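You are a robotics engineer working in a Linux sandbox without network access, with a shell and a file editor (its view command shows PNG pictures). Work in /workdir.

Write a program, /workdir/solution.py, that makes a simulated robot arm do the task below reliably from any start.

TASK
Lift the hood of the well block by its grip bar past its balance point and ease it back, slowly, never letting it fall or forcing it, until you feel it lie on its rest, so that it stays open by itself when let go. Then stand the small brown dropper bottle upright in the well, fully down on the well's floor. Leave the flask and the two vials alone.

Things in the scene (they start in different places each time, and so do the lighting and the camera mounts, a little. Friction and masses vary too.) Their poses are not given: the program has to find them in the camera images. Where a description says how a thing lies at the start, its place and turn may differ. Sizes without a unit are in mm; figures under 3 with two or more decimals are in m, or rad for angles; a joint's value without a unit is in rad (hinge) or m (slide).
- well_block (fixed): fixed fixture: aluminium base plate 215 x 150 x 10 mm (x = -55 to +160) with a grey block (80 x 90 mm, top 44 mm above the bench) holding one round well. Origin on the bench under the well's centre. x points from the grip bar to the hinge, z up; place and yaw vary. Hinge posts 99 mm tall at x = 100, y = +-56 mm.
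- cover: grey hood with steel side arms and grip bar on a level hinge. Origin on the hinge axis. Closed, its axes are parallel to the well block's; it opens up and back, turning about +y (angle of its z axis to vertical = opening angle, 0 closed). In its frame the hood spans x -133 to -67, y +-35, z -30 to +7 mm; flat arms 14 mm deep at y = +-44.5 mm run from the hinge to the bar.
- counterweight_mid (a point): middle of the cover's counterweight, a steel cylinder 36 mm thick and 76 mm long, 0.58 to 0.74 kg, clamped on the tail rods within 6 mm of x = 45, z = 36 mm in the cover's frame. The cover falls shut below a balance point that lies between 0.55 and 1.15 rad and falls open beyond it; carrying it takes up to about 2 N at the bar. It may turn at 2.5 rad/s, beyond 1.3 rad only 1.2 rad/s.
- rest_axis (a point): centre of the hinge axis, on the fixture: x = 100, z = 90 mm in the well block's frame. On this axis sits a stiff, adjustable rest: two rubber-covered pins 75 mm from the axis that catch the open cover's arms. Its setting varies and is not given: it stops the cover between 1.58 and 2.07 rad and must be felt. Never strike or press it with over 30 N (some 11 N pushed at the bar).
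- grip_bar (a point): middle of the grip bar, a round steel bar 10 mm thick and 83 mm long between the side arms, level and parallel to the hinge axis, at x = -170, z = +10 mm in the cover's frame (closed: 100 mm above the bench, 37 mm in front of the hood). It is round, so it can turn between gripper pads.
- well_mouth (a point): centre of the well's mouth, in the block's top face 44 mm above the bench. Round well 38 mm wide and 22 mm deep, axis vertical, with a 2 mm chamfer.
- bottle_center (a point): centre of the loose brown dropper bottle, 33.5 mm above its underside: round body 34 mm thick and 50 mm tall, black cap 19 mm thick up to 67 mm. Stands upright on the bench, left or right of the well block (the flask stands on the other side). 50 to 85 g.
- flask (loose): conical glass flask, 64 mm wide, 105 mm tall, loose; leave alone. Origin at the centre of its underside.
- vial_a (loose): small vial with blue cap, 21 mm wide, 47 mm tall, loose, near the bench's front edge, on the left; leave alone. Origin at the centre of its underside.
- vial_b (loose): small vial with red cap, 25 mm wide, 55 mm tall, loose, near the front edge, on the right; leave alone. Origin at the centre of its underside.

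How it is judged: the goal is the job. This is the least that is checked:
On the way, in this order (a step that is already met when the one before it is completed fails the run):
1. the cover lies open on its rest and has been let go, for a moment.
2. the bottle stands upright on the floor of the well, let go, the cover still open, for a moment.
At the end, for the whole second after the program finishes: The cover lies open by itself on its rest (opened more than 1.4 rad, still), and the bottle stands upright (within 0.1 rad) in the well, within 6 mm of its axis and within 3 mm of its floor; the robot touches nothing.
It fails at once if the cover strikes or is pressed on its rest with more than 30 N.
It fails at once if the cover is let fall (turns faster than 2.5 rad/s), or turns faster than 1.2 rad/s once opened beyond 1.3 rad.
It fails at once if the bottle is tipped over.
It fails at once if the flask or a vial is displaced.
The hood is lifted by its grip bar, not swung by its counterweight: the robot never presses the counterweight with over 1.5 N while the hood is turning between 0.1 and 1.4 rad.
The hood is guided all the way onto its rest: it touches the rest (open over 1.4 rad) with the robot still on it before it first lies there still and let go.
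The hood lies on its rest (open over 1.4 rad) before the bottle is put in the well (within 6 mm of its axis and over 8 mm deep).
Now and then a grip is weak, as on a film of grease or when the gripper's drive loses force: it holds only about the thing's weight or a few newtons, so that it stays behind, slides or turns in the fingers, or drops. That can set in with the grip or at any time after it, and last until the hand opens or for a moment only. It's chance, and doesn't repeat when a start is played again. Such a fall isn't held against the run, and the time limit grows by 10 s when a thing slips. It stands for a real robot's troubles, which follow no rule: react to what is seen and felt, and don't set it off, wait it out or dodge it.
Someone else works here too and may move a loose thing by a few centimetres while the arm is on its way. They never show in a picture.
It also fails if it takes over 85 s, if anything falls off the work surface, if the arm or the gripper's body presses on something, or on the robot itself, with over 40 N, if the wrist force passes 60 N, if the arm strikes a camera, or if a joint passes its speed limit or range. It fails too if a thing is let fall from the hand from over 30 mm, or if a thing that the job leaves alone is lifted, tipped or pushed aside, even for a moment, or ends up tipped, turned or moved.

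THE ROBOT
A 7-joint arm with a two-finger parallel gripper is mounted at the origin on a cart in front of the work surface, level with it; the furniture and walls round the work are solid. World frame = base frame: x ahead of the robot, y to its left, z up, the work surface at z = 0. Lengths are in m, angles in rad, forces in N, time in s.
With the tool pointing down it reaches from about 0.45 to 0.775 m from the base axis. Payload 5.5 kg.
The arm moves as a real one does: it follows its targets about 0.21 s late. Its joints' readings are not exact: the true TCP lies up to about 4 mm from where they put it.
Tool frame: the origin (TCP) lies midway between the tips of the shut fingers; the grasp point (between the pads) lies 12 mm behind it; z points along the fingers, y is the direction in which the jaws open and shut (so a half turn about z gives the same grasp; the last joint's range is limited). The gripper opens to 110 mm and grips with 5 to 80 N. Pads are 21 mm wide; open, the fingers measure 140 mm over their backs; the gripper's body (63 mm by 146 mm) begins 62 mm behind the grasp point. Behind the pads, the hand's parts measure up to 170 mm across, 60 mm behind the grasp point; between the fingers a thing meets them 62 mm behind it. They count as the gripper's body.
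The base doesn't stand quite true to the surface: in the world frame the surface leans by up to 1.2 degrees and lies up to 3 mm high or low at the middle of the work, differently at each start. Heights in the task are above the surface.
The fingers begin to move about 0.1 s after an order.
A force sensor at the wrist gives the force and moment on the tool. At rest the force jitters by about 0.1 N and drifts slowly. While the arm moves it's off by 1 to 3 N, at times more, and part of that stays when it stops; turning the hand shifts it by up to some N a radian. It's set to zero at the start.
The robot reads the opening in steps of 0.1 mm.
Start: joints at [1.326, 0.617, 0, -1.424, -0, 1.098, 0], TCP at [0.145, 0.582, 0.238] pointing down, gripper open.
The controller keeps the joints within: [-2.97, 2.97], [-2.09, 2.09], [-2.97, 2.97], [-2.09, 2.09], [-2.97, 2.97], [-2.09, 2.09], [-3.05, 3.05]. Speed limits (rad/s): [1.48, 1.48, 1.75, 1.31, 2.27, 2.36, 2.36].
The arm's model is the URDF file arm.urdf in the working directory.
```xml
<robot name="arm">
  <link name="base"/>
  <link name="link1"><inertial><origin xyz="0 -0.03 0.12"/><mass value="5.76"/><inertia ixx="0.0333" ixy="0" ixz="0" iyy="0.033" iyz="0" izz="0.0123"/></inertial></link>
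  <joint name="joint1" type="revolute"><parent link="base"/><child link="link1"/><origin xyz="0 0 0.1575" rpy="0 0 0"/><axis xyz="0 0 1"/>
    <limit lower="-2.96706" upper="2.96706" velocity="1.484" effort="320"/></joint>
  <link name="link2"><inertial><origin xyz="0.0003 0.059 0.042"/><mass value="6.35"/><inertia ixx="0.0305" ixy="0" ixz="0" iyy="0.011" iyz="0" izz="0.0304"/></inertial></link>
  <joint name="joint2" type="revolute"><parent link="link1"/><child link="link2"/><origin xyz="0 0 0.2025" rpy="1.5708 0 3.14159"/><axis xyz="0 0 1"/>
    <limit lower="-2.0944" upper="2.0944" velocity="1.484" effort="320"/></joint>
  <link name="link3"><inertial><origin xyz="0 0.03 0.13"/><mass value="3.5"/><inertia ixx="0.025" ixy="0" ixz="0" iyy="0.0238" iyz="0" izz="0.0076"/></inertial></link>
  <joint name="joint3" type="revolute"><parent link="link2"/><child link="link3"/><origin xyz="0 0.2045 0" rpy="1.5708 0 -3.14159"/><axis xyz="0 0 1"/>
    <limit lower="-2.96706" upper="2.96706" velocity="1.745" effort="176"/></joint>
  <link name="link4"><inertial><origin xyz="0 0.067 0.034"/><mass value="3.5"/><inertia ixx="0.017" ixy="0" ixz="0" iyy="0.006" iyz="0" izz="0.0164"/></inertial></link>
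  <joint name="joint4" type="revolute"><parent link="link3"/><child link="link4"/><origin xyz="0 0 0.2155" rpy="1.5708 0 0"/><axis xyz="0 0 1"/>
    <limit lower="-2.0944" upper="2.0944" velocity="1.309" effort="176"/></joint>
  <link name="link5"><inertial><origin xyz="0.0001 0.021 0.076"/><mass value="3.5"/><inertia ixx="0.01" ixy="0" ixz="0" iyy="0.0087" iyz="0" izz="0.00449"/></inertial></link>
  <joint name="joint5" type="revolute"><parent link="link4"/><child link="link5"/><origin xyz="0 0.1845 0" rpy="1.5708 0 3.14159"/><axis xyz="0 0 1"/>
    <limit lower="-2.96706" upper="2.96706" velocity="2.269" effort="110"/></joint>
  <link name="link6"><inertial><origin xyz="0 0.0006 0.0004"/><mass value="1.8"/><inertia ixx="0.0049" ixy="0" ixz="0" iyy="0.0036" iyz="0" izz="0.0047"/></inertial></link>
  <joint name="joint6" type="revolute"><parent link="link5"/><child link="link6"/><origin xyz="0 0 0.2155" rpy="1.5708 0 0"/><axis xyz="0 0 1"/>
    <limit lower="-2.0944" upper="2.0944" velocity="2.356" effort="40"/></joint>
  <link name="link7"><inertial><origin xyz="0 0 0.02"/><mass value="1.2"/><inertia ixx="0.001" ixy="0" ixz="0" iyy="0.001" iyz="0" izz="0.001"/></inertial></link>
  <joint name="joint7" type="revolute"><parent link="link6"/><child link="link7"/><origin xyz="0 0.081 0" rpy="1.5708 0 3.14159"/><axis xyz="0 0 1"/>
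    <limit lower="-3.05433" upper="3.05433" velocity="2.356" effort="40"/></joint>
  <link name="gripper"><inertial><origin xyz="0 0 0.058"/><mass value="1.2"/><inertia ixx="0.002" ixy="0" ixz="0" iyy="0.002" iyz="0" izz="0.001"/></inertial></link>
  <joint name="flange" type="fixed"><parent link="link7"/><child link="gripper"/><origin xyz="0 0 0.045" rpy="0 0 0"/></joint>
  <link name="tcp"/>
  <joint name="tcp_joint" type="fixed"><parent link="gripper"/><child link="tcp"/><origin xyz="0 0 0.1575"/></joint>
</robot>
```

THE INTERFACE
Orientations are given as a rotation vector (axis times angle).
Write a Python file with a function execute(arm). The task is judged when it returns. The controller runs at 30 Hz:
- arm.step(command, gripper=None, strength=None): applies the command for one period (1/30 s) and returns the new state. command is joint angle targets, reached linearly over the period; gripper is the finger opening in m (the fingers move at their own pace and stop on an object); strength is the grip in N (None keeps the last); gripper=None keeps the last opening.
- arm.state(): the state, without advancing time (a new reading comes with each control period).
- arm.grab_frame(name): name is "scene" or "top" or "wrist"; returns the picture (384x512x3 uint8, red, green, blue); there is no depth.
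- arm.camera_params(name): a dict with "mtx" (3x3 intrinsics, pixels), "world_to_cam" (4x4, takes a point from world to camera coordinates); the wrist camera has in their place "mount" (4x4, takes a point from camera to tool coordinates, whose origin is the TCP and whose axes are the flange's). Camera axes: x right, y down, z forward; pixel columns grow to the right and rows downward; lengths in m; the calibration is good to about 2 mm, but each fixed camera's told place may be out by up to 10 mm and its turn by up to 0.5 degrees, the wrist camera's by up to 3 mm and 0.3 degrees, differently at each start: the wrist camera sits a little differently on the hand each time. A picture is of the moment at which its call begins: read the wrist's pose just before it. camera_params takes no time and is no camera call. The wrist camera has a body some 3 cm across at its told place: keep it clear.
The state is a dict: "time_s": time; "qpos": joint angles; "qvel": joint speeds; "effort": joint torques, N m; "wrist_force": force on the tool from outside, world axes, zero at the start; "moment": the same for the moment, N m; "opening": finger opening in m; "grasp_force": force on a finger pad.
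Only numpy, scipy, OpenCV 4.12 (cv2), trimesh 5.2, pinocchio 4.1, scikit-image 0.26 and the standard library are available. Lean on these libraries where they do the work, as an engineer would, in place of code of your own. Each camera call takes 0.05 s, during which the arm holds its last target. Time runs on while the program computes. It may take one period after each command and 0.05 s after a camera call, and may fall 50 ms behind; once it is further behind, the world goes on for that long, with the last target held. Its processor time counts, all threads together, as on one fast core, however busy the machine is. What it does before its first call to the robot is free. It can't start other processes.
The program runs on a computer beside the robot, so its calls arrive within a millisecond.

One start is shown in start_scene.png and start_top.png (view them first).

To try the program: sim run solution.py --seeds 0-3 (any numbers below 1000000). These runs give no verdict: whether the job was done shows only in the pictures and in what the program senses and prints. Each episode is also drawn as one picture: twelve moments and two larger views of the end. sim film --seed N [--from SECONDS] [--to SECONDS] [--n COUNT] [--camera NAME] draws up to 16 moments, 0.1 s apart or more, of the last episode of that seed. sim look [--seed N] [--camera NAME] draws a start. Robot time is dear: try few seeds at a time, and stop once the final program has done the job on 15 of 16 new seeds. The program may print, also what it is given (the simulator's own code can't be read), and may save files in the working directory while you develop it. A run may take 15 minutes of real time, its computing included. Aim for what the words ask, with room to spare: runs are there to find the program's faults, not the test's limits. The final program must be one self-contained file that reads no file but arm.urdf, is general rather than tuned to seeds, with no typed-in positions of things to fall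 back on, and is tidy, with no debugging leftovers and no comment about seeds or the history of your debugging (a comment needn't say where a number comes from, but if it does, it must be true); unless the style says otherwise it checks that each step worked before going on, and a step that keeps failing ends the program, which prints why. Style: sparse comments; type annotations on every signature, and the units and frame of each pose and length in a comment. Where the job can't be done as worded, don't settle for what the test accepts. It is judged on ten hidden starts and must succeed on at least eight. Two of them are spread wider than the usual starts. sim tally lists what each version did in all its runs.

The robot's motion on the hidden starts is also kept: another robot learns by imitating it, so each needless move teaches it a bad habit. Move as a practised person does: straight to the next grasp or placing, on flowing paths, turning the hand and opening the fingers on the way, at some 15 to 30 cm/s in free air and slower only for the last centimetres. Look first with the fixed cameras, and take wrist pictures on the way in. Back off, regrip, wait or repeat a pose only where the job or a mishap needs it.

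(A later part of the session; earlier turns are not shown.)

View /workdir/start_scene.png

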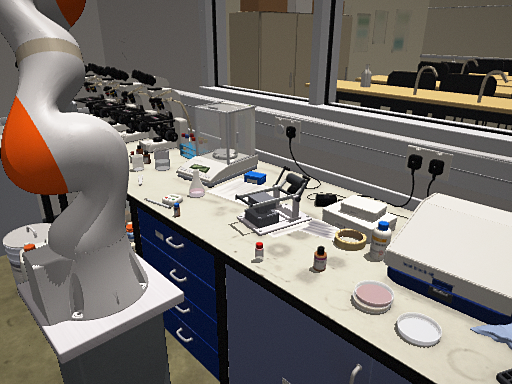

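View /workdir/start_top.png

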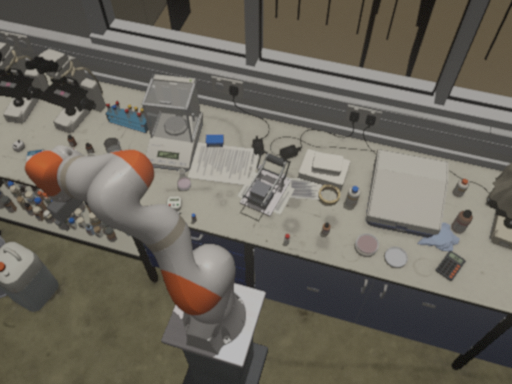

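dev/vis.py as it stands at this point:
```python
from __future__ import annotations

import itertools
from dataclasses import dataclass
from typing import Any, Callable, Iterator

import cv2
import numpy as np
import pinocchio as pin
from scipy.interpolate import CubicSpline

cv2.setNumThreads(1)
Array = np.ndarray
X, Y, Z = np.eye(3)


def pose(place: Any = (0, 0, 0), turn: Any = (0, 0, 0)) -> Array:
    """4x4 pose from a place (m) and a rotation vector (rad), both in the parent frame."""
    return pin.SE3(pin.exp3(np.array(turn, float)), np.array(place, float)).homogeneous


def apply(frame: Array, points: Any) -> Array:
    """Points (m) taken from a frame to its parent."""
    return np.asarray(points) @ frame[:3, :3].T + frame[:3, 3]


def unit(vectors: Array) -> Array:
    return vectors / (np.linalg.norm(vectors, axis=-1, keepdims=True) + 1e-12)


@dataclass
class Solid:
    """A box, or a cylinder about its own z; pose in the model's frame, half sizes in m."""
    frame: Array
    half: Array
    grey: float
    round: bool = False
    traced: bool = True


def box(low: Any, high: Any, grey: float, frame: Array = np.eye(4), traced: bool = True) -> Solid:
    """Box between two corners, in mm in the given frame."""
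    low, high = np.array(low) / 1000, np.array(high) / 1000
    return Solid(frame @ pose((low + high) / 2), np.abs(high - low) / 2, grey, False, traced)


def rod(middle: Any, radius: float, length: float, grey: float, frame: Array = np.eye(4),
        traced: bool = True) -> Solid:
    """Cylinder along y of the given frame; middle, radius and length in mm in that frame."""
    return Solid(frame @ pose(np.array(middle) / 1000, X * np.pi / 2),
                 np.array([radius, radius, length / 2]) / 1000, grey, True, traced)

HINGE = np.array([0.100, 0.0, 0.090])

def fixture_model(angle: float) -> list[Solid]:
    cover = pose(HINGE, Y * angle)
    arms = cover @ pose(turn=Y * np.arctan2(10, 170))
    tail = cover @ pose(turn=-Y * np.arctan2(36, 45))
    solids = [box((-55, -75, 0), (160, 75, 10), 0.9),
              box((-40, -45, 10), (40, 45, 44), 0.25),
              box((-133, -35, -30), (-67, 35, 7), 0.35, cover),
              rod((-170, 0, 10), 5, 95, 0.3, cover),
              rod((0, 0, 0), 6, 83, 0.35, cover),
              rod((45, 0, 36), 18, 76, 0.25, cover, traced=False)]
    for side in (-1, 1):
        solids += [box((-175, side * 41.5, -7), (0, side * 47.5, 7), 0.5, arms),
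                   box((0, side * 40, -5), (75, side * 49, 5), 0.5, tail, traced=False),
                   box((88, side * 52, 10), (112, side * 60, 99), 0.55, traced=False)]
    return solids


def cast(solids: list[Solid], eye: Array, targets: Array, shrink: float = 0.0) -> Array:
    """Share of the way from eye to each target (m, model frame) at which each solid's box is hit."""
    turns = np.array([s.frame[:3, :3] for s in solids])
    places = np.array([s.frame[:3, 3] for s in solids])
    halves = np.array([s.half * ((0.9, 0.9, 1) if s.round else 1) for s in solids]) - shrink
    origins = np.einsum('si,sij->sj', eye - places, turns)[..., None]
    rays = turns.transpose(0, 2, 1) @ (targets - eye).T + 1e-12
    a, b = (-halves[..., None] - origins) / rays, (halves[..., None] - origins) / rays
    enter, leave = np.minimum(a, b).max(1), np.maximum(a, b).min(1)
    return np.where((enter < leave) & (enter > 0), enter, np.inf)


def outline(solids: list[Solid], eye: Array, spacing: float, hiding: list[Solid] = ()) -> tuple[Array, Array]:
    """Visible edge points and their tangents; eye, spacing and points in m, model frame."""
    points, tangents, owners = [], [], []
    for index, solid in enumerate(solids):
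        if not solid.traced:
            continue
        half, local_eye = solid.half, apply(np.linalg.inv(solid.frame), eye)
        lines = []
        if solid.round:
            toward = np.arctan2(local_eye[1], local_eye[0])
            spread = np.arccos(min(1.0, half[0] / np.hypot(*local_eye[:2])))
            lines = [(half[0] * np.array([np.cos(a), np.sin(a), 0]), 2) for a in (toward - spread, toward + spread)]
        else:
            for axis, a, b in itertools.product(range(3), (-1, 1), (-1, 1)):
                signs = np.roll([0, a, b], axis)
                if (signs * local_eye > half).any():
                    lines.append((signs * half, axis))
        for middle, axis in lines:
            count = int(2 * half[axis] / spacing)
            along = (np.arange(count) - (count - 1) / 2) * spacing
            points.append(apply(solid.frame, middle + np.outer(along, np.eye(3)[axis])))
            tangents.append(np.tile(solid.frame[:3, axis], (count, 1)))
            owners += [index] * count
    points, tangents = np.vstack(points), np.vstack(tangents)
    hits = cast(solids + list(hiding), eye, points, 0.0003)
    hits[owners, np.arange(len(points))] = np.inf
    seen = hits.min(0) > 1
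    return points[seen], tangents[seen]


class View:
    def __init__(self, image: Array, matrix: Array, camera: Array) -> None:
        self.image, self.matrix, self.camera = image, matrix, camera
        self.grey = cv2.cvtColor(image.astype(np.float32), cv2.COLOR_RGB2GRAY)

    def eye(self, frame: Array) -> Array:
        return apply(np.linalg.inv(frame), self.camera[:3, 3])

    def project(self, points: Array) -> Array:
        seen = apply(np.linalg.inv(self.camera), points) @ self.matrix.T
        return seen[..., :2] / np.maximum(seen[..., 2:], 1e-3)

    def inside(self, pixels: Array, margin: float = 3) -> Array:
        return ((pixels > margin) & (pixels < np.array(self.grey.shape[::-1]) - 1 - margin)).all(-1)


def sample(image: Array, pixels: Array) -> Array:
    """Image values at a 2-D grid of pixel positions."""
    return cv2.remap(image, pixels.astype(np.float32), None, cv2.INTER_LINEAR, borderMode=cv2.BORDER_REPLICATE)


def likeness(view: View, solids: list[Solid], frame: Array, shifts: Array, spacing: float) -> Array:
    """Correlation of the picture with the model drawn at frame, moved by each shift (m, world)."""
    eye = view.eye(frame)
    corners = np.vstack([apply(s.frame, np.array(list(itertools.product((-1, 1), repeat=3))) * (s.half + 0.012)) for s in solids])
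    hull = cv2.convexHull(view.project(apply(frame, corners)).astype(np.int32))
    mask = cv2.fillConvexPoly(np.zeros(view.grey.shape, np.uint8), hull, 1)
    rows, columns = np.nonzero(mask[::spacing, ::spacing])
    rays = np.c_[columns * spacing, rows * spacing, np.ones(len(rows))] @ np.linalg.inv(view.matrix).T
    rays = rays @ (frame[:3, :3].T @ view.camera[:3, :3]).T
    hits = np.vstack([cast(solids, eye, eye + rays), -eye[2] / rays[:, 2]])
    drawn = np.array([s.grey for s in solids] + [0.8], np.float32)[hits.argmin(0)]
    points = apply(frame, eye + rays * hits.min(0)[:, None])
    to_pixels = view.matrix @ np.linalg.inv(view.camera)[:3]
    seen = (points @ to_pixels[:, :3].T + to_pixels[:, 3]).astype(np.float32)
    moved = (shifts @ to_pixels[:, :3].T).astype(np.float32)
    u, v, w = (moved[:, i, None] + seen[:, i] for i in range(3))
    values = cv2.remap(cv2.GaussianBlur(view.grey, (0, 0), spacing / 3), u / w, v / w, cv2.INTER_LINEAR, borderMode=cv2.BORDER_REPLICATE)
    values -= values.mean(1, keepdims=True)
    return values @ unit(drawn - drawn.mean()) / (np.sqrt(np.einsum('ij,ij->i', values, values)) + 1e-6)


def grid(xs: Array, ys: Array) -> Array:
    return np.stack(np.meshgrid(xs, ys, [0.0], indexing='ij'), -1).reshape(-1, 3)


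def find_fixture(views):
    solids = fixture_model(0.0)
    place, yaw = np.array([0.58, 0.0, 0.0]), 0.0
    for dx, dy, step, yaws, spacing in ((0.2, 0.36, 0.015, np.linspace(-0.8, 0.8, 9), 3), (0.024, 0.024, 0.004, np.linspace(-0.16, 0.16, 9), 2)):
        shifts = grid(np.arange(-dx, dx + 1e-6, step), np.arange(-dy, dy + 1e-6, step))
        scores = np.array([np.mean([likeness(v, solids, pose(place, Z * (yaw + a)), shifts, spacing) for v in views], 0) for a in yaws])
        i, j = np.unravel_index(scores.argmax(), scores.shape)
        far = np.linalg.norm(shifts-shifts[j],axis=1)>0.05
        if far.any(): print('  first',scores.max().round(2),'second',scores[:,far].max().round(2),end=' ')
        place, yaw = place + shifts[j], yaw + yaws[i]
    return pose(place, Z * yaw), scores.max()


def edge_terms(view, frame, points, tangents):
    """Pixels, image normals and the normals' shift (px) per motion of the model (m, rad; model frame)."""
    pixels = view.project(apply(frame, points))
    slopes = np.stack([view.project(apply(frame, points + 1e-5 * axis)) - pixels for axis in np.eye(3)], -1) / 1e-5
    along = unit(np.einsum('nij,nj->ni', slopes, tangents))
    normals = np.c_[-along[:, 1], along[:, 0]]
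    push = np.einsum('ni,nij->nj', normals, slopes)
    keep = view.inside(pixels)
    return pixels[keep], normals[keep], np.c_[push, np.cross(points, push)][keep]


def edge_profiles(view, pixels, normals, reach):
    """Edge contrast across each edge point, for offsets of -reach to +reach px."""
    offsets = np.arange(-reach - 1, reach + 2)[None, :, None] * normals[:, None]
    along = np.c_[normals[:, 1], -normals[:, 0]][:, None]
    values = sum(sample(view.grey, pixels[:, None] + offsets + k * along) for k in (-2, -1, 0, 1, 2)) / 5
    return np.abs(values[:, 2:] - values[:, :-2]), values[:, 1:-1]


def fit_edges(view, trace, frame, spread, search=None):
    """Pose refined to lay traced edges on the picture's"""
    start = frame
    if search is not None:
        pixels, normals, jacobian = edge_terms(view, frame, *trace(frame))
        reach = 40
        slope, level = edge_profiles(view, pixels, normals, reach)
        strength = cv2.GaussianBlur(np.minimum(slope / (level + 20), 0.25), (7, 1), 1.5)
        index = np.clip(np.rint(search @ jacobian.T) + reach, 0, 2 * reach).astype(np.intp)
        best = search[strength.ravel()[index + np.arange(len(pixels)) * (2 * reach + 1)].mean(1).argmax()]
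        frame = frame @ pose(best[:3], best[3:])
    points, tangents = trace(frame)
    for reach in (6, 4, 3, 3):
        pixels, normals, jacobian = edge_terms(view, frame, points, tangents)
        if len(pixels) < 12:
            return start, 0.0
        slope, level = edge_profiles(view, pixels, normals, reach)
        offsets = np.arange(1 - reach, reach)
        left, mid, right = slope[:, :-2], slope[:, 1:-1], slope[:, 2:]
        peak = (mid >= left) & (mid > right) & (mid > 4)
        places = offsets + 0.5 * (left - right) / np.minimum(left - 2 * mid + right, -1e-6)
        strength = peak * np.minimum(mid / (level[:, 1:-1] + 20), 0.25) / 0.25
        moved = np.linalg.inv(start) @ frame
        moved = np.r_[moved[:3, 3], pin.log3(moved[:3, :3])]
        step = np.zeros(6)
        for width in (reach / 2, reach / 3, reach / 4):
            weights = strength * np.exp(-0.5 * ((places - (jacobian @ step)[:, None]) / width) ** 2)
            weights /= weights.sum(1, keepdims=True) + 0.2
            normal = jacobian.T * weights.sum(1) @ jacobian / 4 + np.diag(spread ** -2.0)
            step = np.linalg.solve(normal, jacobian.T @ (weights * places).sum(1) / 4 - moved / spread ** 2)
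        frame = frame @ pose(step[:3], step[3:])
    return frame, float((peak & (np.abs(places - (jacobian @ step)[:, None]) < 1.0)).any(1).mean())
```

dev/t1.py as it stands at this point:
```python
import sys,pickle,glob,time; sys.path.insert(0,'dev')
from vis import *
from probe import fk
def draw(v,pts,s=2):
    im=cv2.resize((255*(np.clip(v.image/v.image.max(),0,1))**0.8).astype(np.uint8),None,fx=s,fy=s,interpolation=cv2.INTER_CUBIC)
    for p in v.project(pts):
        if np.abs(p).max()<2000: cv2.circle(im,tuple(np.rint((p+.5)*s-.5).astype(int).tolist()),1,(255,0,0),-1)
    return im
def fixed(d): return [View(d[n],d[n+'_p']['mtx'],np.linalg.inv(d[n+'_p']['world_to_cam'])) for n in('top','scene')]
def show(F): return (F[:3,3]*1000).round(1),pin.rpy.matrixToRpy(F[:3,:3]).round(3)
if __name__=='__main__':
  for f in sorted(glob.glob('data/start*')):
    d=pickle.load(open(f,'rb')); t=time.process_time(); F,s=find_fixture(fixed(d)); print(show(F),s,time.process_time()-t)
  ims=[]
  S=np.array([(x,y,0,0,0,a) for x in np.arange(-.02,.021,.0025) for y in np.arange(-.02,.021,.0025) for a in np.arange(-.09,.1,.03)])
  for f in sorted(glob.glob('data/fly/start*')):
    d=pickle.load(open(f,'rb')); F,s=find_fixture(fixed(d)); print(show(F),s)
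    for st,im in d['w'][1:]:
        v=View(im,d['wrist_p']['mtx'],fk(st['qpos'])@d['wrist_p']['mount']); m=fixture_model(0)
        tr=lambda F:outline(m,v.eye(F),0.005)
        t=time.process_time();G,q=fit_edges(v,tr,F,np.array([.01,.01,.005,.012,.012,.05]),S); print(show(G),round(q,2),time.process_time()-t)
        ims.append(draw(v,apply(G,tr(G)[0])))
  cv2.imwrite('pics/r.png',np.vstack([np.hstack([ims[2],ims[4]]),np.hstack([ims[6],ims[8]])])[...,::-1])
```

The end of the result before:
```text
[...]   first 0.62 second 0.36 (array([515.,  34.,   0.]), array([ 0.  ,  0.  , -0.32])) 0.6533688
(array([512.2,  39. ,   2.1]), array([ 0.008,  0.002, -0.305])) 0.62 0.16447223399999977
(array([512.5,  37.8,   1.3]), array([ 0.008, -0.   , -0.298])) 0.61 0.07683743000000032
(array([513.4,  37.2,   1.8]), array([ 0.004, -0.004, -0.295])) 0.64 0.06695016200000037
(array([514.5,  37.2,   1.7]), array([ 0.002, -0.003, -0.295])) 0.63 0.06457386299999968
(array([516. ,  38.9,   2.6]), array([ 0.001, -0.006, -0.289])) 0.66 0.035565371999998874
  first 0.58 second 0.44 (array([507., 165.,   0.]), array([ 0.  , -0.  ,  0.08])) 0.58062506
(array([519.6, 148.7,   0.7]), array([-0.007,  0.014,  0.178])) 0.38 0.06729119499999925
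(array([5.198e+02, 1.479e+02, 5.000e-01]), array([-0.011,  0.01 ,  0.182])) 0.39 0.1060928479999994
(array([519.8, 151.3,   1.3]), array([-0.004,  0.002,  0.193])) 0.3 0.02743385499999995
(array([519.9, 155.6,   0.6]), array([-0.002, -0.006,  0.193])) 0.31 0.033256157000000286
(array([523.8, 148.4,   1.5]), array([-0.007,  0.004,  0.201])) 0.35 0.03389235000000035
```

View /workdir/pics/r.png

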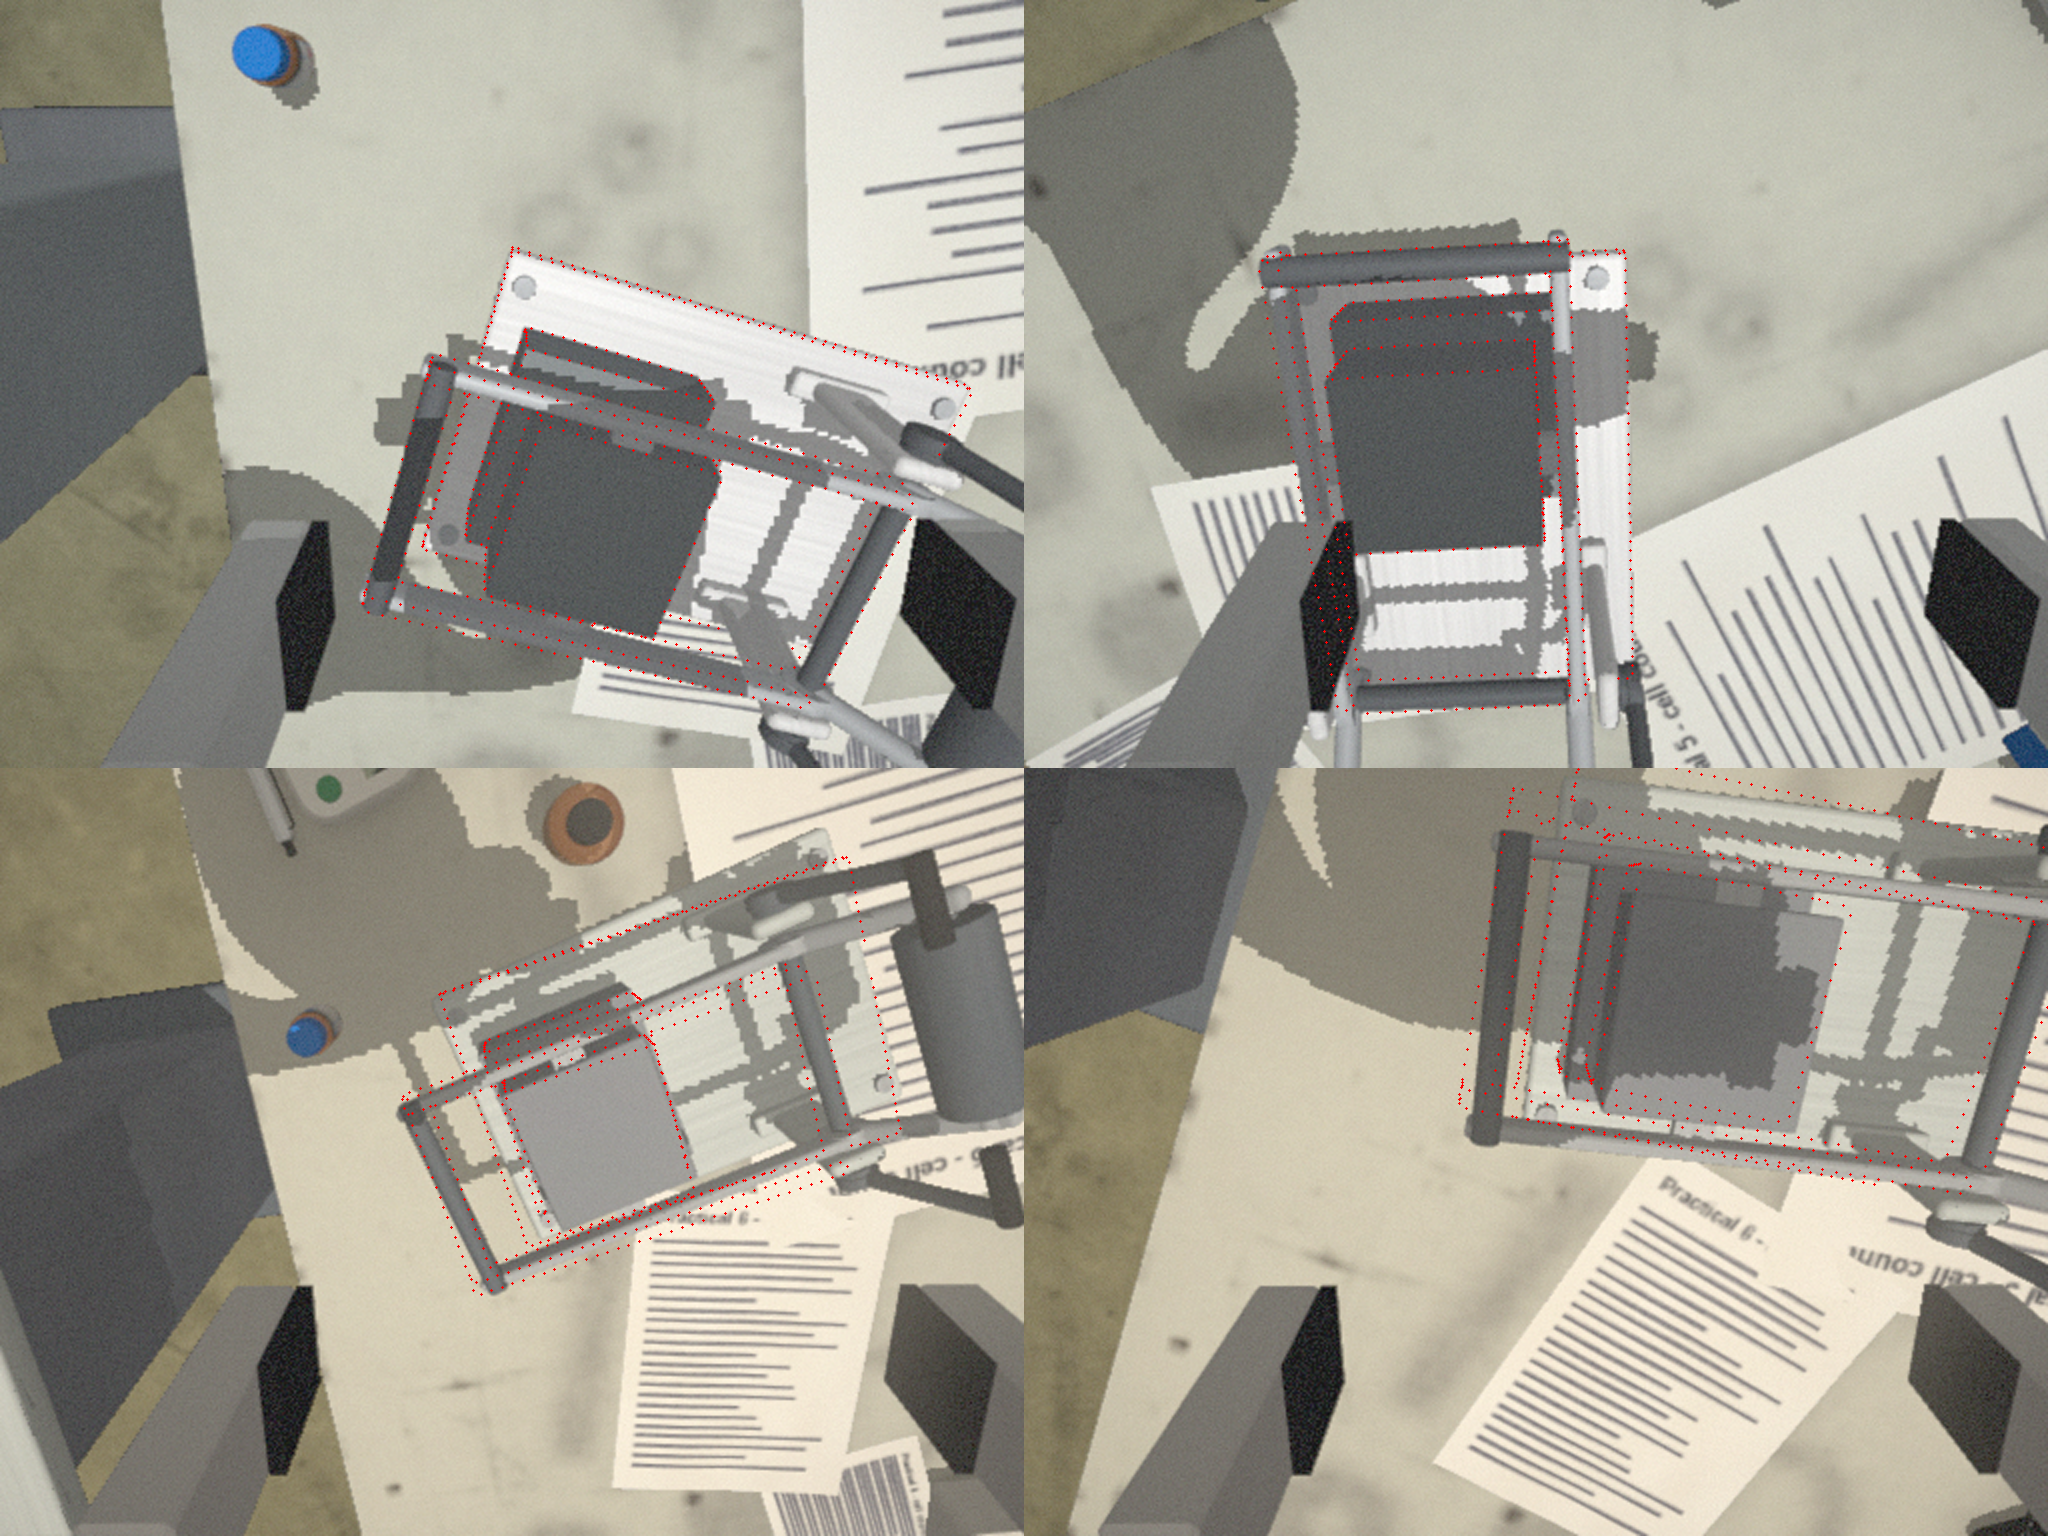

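```bash
cd /workdir; python - <<'E'
s=open('dev/vis.py').read()
a=s.index('def find_fixture'); b=s.index('def edge_terms')
s=s[:a]+'''def find_fixture(views):
    solids = fixture_model(0.0)
    middle = np.array([0.56, 0.03, 0.0])
    xs, ys, yaws = np.arange(-0.18, 0.181, 0.012), np.arange(-0.3, 0.301, 0.012), np.linspace(-0.8, 0.7, 9)
    shifts = grid(xs, ys)
    scores = np.array([[cv2.dilate(likeness(v, solids, pose(middle, Z * a), shifts, 3).reshape(len(xs), -1).astype(np.float32), np.ones((3, 3))) for v in views] for a in yaws]).mean(1).reshape(len(yaws), -1)
    i, j = np.unravel_index(scores.argmax(), scores.shape)
    far = np.linalg.norm(shifts-shifts[j],axis=1)>0.07
    print('  first',scores.max().round(2),'second',scores[:,far].max().round(2),end=' ')
    middle, yaws = middle + shifts[j], yaws[i] + np.linspace(-0.24, 0.24, 13)
    shifts = grid(*[np.arange(-0.033, 0.034, 0.003)] * 2)
    scores = np.array([[likeness(v, solids, pose(middle, Z * a), shifts, 2) for v in views] for a in yaws])
    i = scores.max(2).mean(1).argmax()
    print(yaws[scores.max(2).argmax(0)].round(2),(shifts[scores[i].argmax(1)][:,:2]*1000).round().ravel(), scores[i].max(1).round(2),end=' ')
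    return pose(middle + shifts[scores[i].argmax(1)].mean(0), Z * yaws[i]), scores[i].max(1).mean()


'''+s[b:]
s=s.replace("values = cv2.remap(cv2.GaussianBlur(view.grey, (0, 0), spacing / 3)","values = cv2.remap(cv2.GaussianBlur(view.grey, (0, 0), spacing / 3)")
s+='''

def finger_model(opening,t=4,h=24,z0=0,w=10.5):
    half = opening * 500
    return [solid for side in (-1, 1) for solid in (
        box((-w, side * half, -h), (w, side * (half + t), z0), 0.1),
        box((-w, side * (half + t), -75), (w, side * (half + 15), z0), 0.4, traced=False))]
'''
open('dev/vis.py','w').write(s)
E
OMP_NUM_THREADS=1 python dev/t1.py
cat > dev/t2.py <<'E'
from t1 import *
ims=[]
for f in sorted(glob.glob('data/fly/start*')):
    d=pickle.load(open(f,'rb')); st,im=d['w'][4]
    v=View(im,d['wrist_p']['mtx'],d['wrist_p']['mount']); m=finger_model(st['opening'])
    ims.append(draw(v,outline(m,v.eye(np.eye(4)),0.0015)[0],4)[950:])
cv2.imwrite('pics/r.png',np.vstack(ims)[...,::-1])
E
python dev/t2.py
```

View /workdir/pics/r.png

```text
  first 0.54 second 0.4 [-0.28 -0.24] [18.  6. -3.  9.] [0.54 0.57] (array([543.5, -46.5,   0. ]), array([ 0.   ,  0.   , -0.277])) 0.5572357 0.8730501999999999
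  first 0.56 second 0.4 [0.06 0.06] [15.  3. 12.  9.] [0.61 0.56] (array([549.5,  12. ,   0. ]), array([ 0.   , -0.   ,  0.057])) 0.5835542 0.637515424
  first 0.65 second 0.32 [-0.34 -0.31] [12.  6.  9.  6.] [0.76 0.62] (array([510.5,  12. ,   0. ]), array([ 0.   ,  0.   , -0.385])) 0.69294834 0.6710745070000002
  first 0.64 second 0.35 [-0.28 -0.32] [ 6. -6. 15. 12.] [0.67 0.65] (array([558.5, 117. ,   0. ]), array([ 0.   ,  0.   , -0.317])) 0.6621119 0.646395386
  first 0.69 second 0.29 [-0.08 -0.12] [ 6. -6. 18. 15.] [0.76 0.68] (array([512. ,  -1.5,   0. ]), array([ 0.   ,  0.   , -0.118])) 0.7208149 0.674748713
  first 0.61 second 0.34 [-0.16 -0.16] [ 3.  3. 15.  9.] [0.65 0.66] (array([569., 132.,   0.]), array([ 0.   ,  0.   , -0.158])) 0.6539459 0.5704431520000002
  first 0.67 second 0.35 [-0.16 -0.16] [15.  6.  6.  3.] [0.76 0.65] (array([558.5, 142.5,   0. ]), array([ 0.   ,  0.   , -0.158])) 0.7080256 0.6978998020000002
  first 0.74 second 0.3 [-0.24 -0.24] [-6. -3. 15.  9.] [0.78 0.75] (array([504.5, -27. ,   0. ]), array([ 0.   ,  0.   , -0.237])) 0.76100385 0.7232215580000005
  first 0.59 second 0.4 [-0.28 -0.24] [12. -3.  6. 12.] [0.61 0.57] (array([557. ,  46.5,   0. ]), array([ 0.   ,  0.   , -0.277])) 0.59061736 0.7217863659999999
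  first 0.64 second 0.37 [-0.24 -0.2 ] [18. 18. 12.  9.] [0.64 0.65] (array([575. ,  19.5,   0. ]), array([ 0.   ,  0.   , -0.237])) 0.6446171 0.6434177300000004
  first 0.59 second 0.42 [-0.32 -0.32] [15. 12. 15. -0.] [0.63 0.59] (array([467.,  96.,   0.]), array([ 0.   ,  0.   , -0.317])) 0.6064172 0.7166768840000008
  first 0.68 second 0.35 [-0.16 -0.2 ] [15.  9. -0.  6.] [0.72 0.7 ] (array([555.5, 133.5,   0. ]), array([ 0.   ,  0.   , -0.197])) 0.7090945 0.6509461799999983
  first 0.61 second 0.42 [0.22 0.18] [-0.  6. 12.  9.] [0.63 0.61] (array([566. ,  49.5,   0. ]), array([ 0.   , -0.   ,  0.178])) 0.6160863 0.6338746869999987
  first 0.65 second 0.31 [-0.32 -0.28] [ 6. 12. 15. -6.] [0.72 0.64] (array([510.5,  45. ,   0. ]), array([ 0.   ,  0.   , -0.277])) 0.6766653 0.6459219269999998
  first 0.57 second 0.44 [-0.13 -0.09] [-6. -3.  9. 15.] [0.62 0.58] (array([573.5,  36. ,   0. ]), array([ 0.  ,  0.  , -0.09])) 0.59982216 0.7313677219999999
  first 0.68 second 0.3 [-0.09 -0.09] [-6.  3. 12.  9.] [0.74 0.67] (array([491., -12.,   0.]), array([ 0.  ,  0.  , -0.09])) 0.70598686 0.6718688439999987
  first 0.68 second 0.38 [-0.34 -0.31] [ 3. -9. 12.  9.] [0.75 0.65] (array([519.5,  42. ,   0. ]), array([ 0.   ,  0.   , -0.345])) 0.6977908
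(array([512.2,  39.1,   2.3]), array([ 0.009,  0.002, -0.304])) 0.62 0.15947038100000022
(array([512.5,  37.9,   1.4]), array([ 0.009, -0.   , -0.298])) 0.6 0.07276720700000006
(array([513.4,  37.2,   1.9]), array([ 0.004, -0.004, -0.295])) 0.64 0.03901991699999918
(array([514.5,  37.2,   1.8]), array([ 0.002, -0.003, -0.295])) 0.63 0.03959773899999952
(array([516. ,  38.9,   2.6]), array([ 0.001, -0.006, -0.289])) 0.66 0.03205002700000037
  first 0.63 second 0.42 [0.26 0.26] [ -6.   6.   6. -12.] [0.66 0.67] (array([512., 159.,   0.]), array([ 0.   , -0.   ,  0.257])) 0.66442424
(array([ 5.195e+02,  1.529e+02, -1.000e-01]), array([0.009, 0.004, 0.265])) 0.73 0.040480299000000386
(array([ 5.194e+02,  1.522e+02, -4.000e-01]), array([0.007, 0.008, 0.265])) 0.71 0.0930562609999992
(array([ 5.201e+02,  1.497e+02, -4.000e-01]), array([-0.009,  0.011,  0.265])) 0.72 0.02893275000000095
(array([521.7, 150.4,   1.1]), array([0.002, 0.003, 0.266])) 0.71 0.035730700000000226
(array([ 5.244e+02,  1.501e+02, -1.000e-01]), array([0.001, 0.005, 0.271])) 0.74 0.03724120000000042
```

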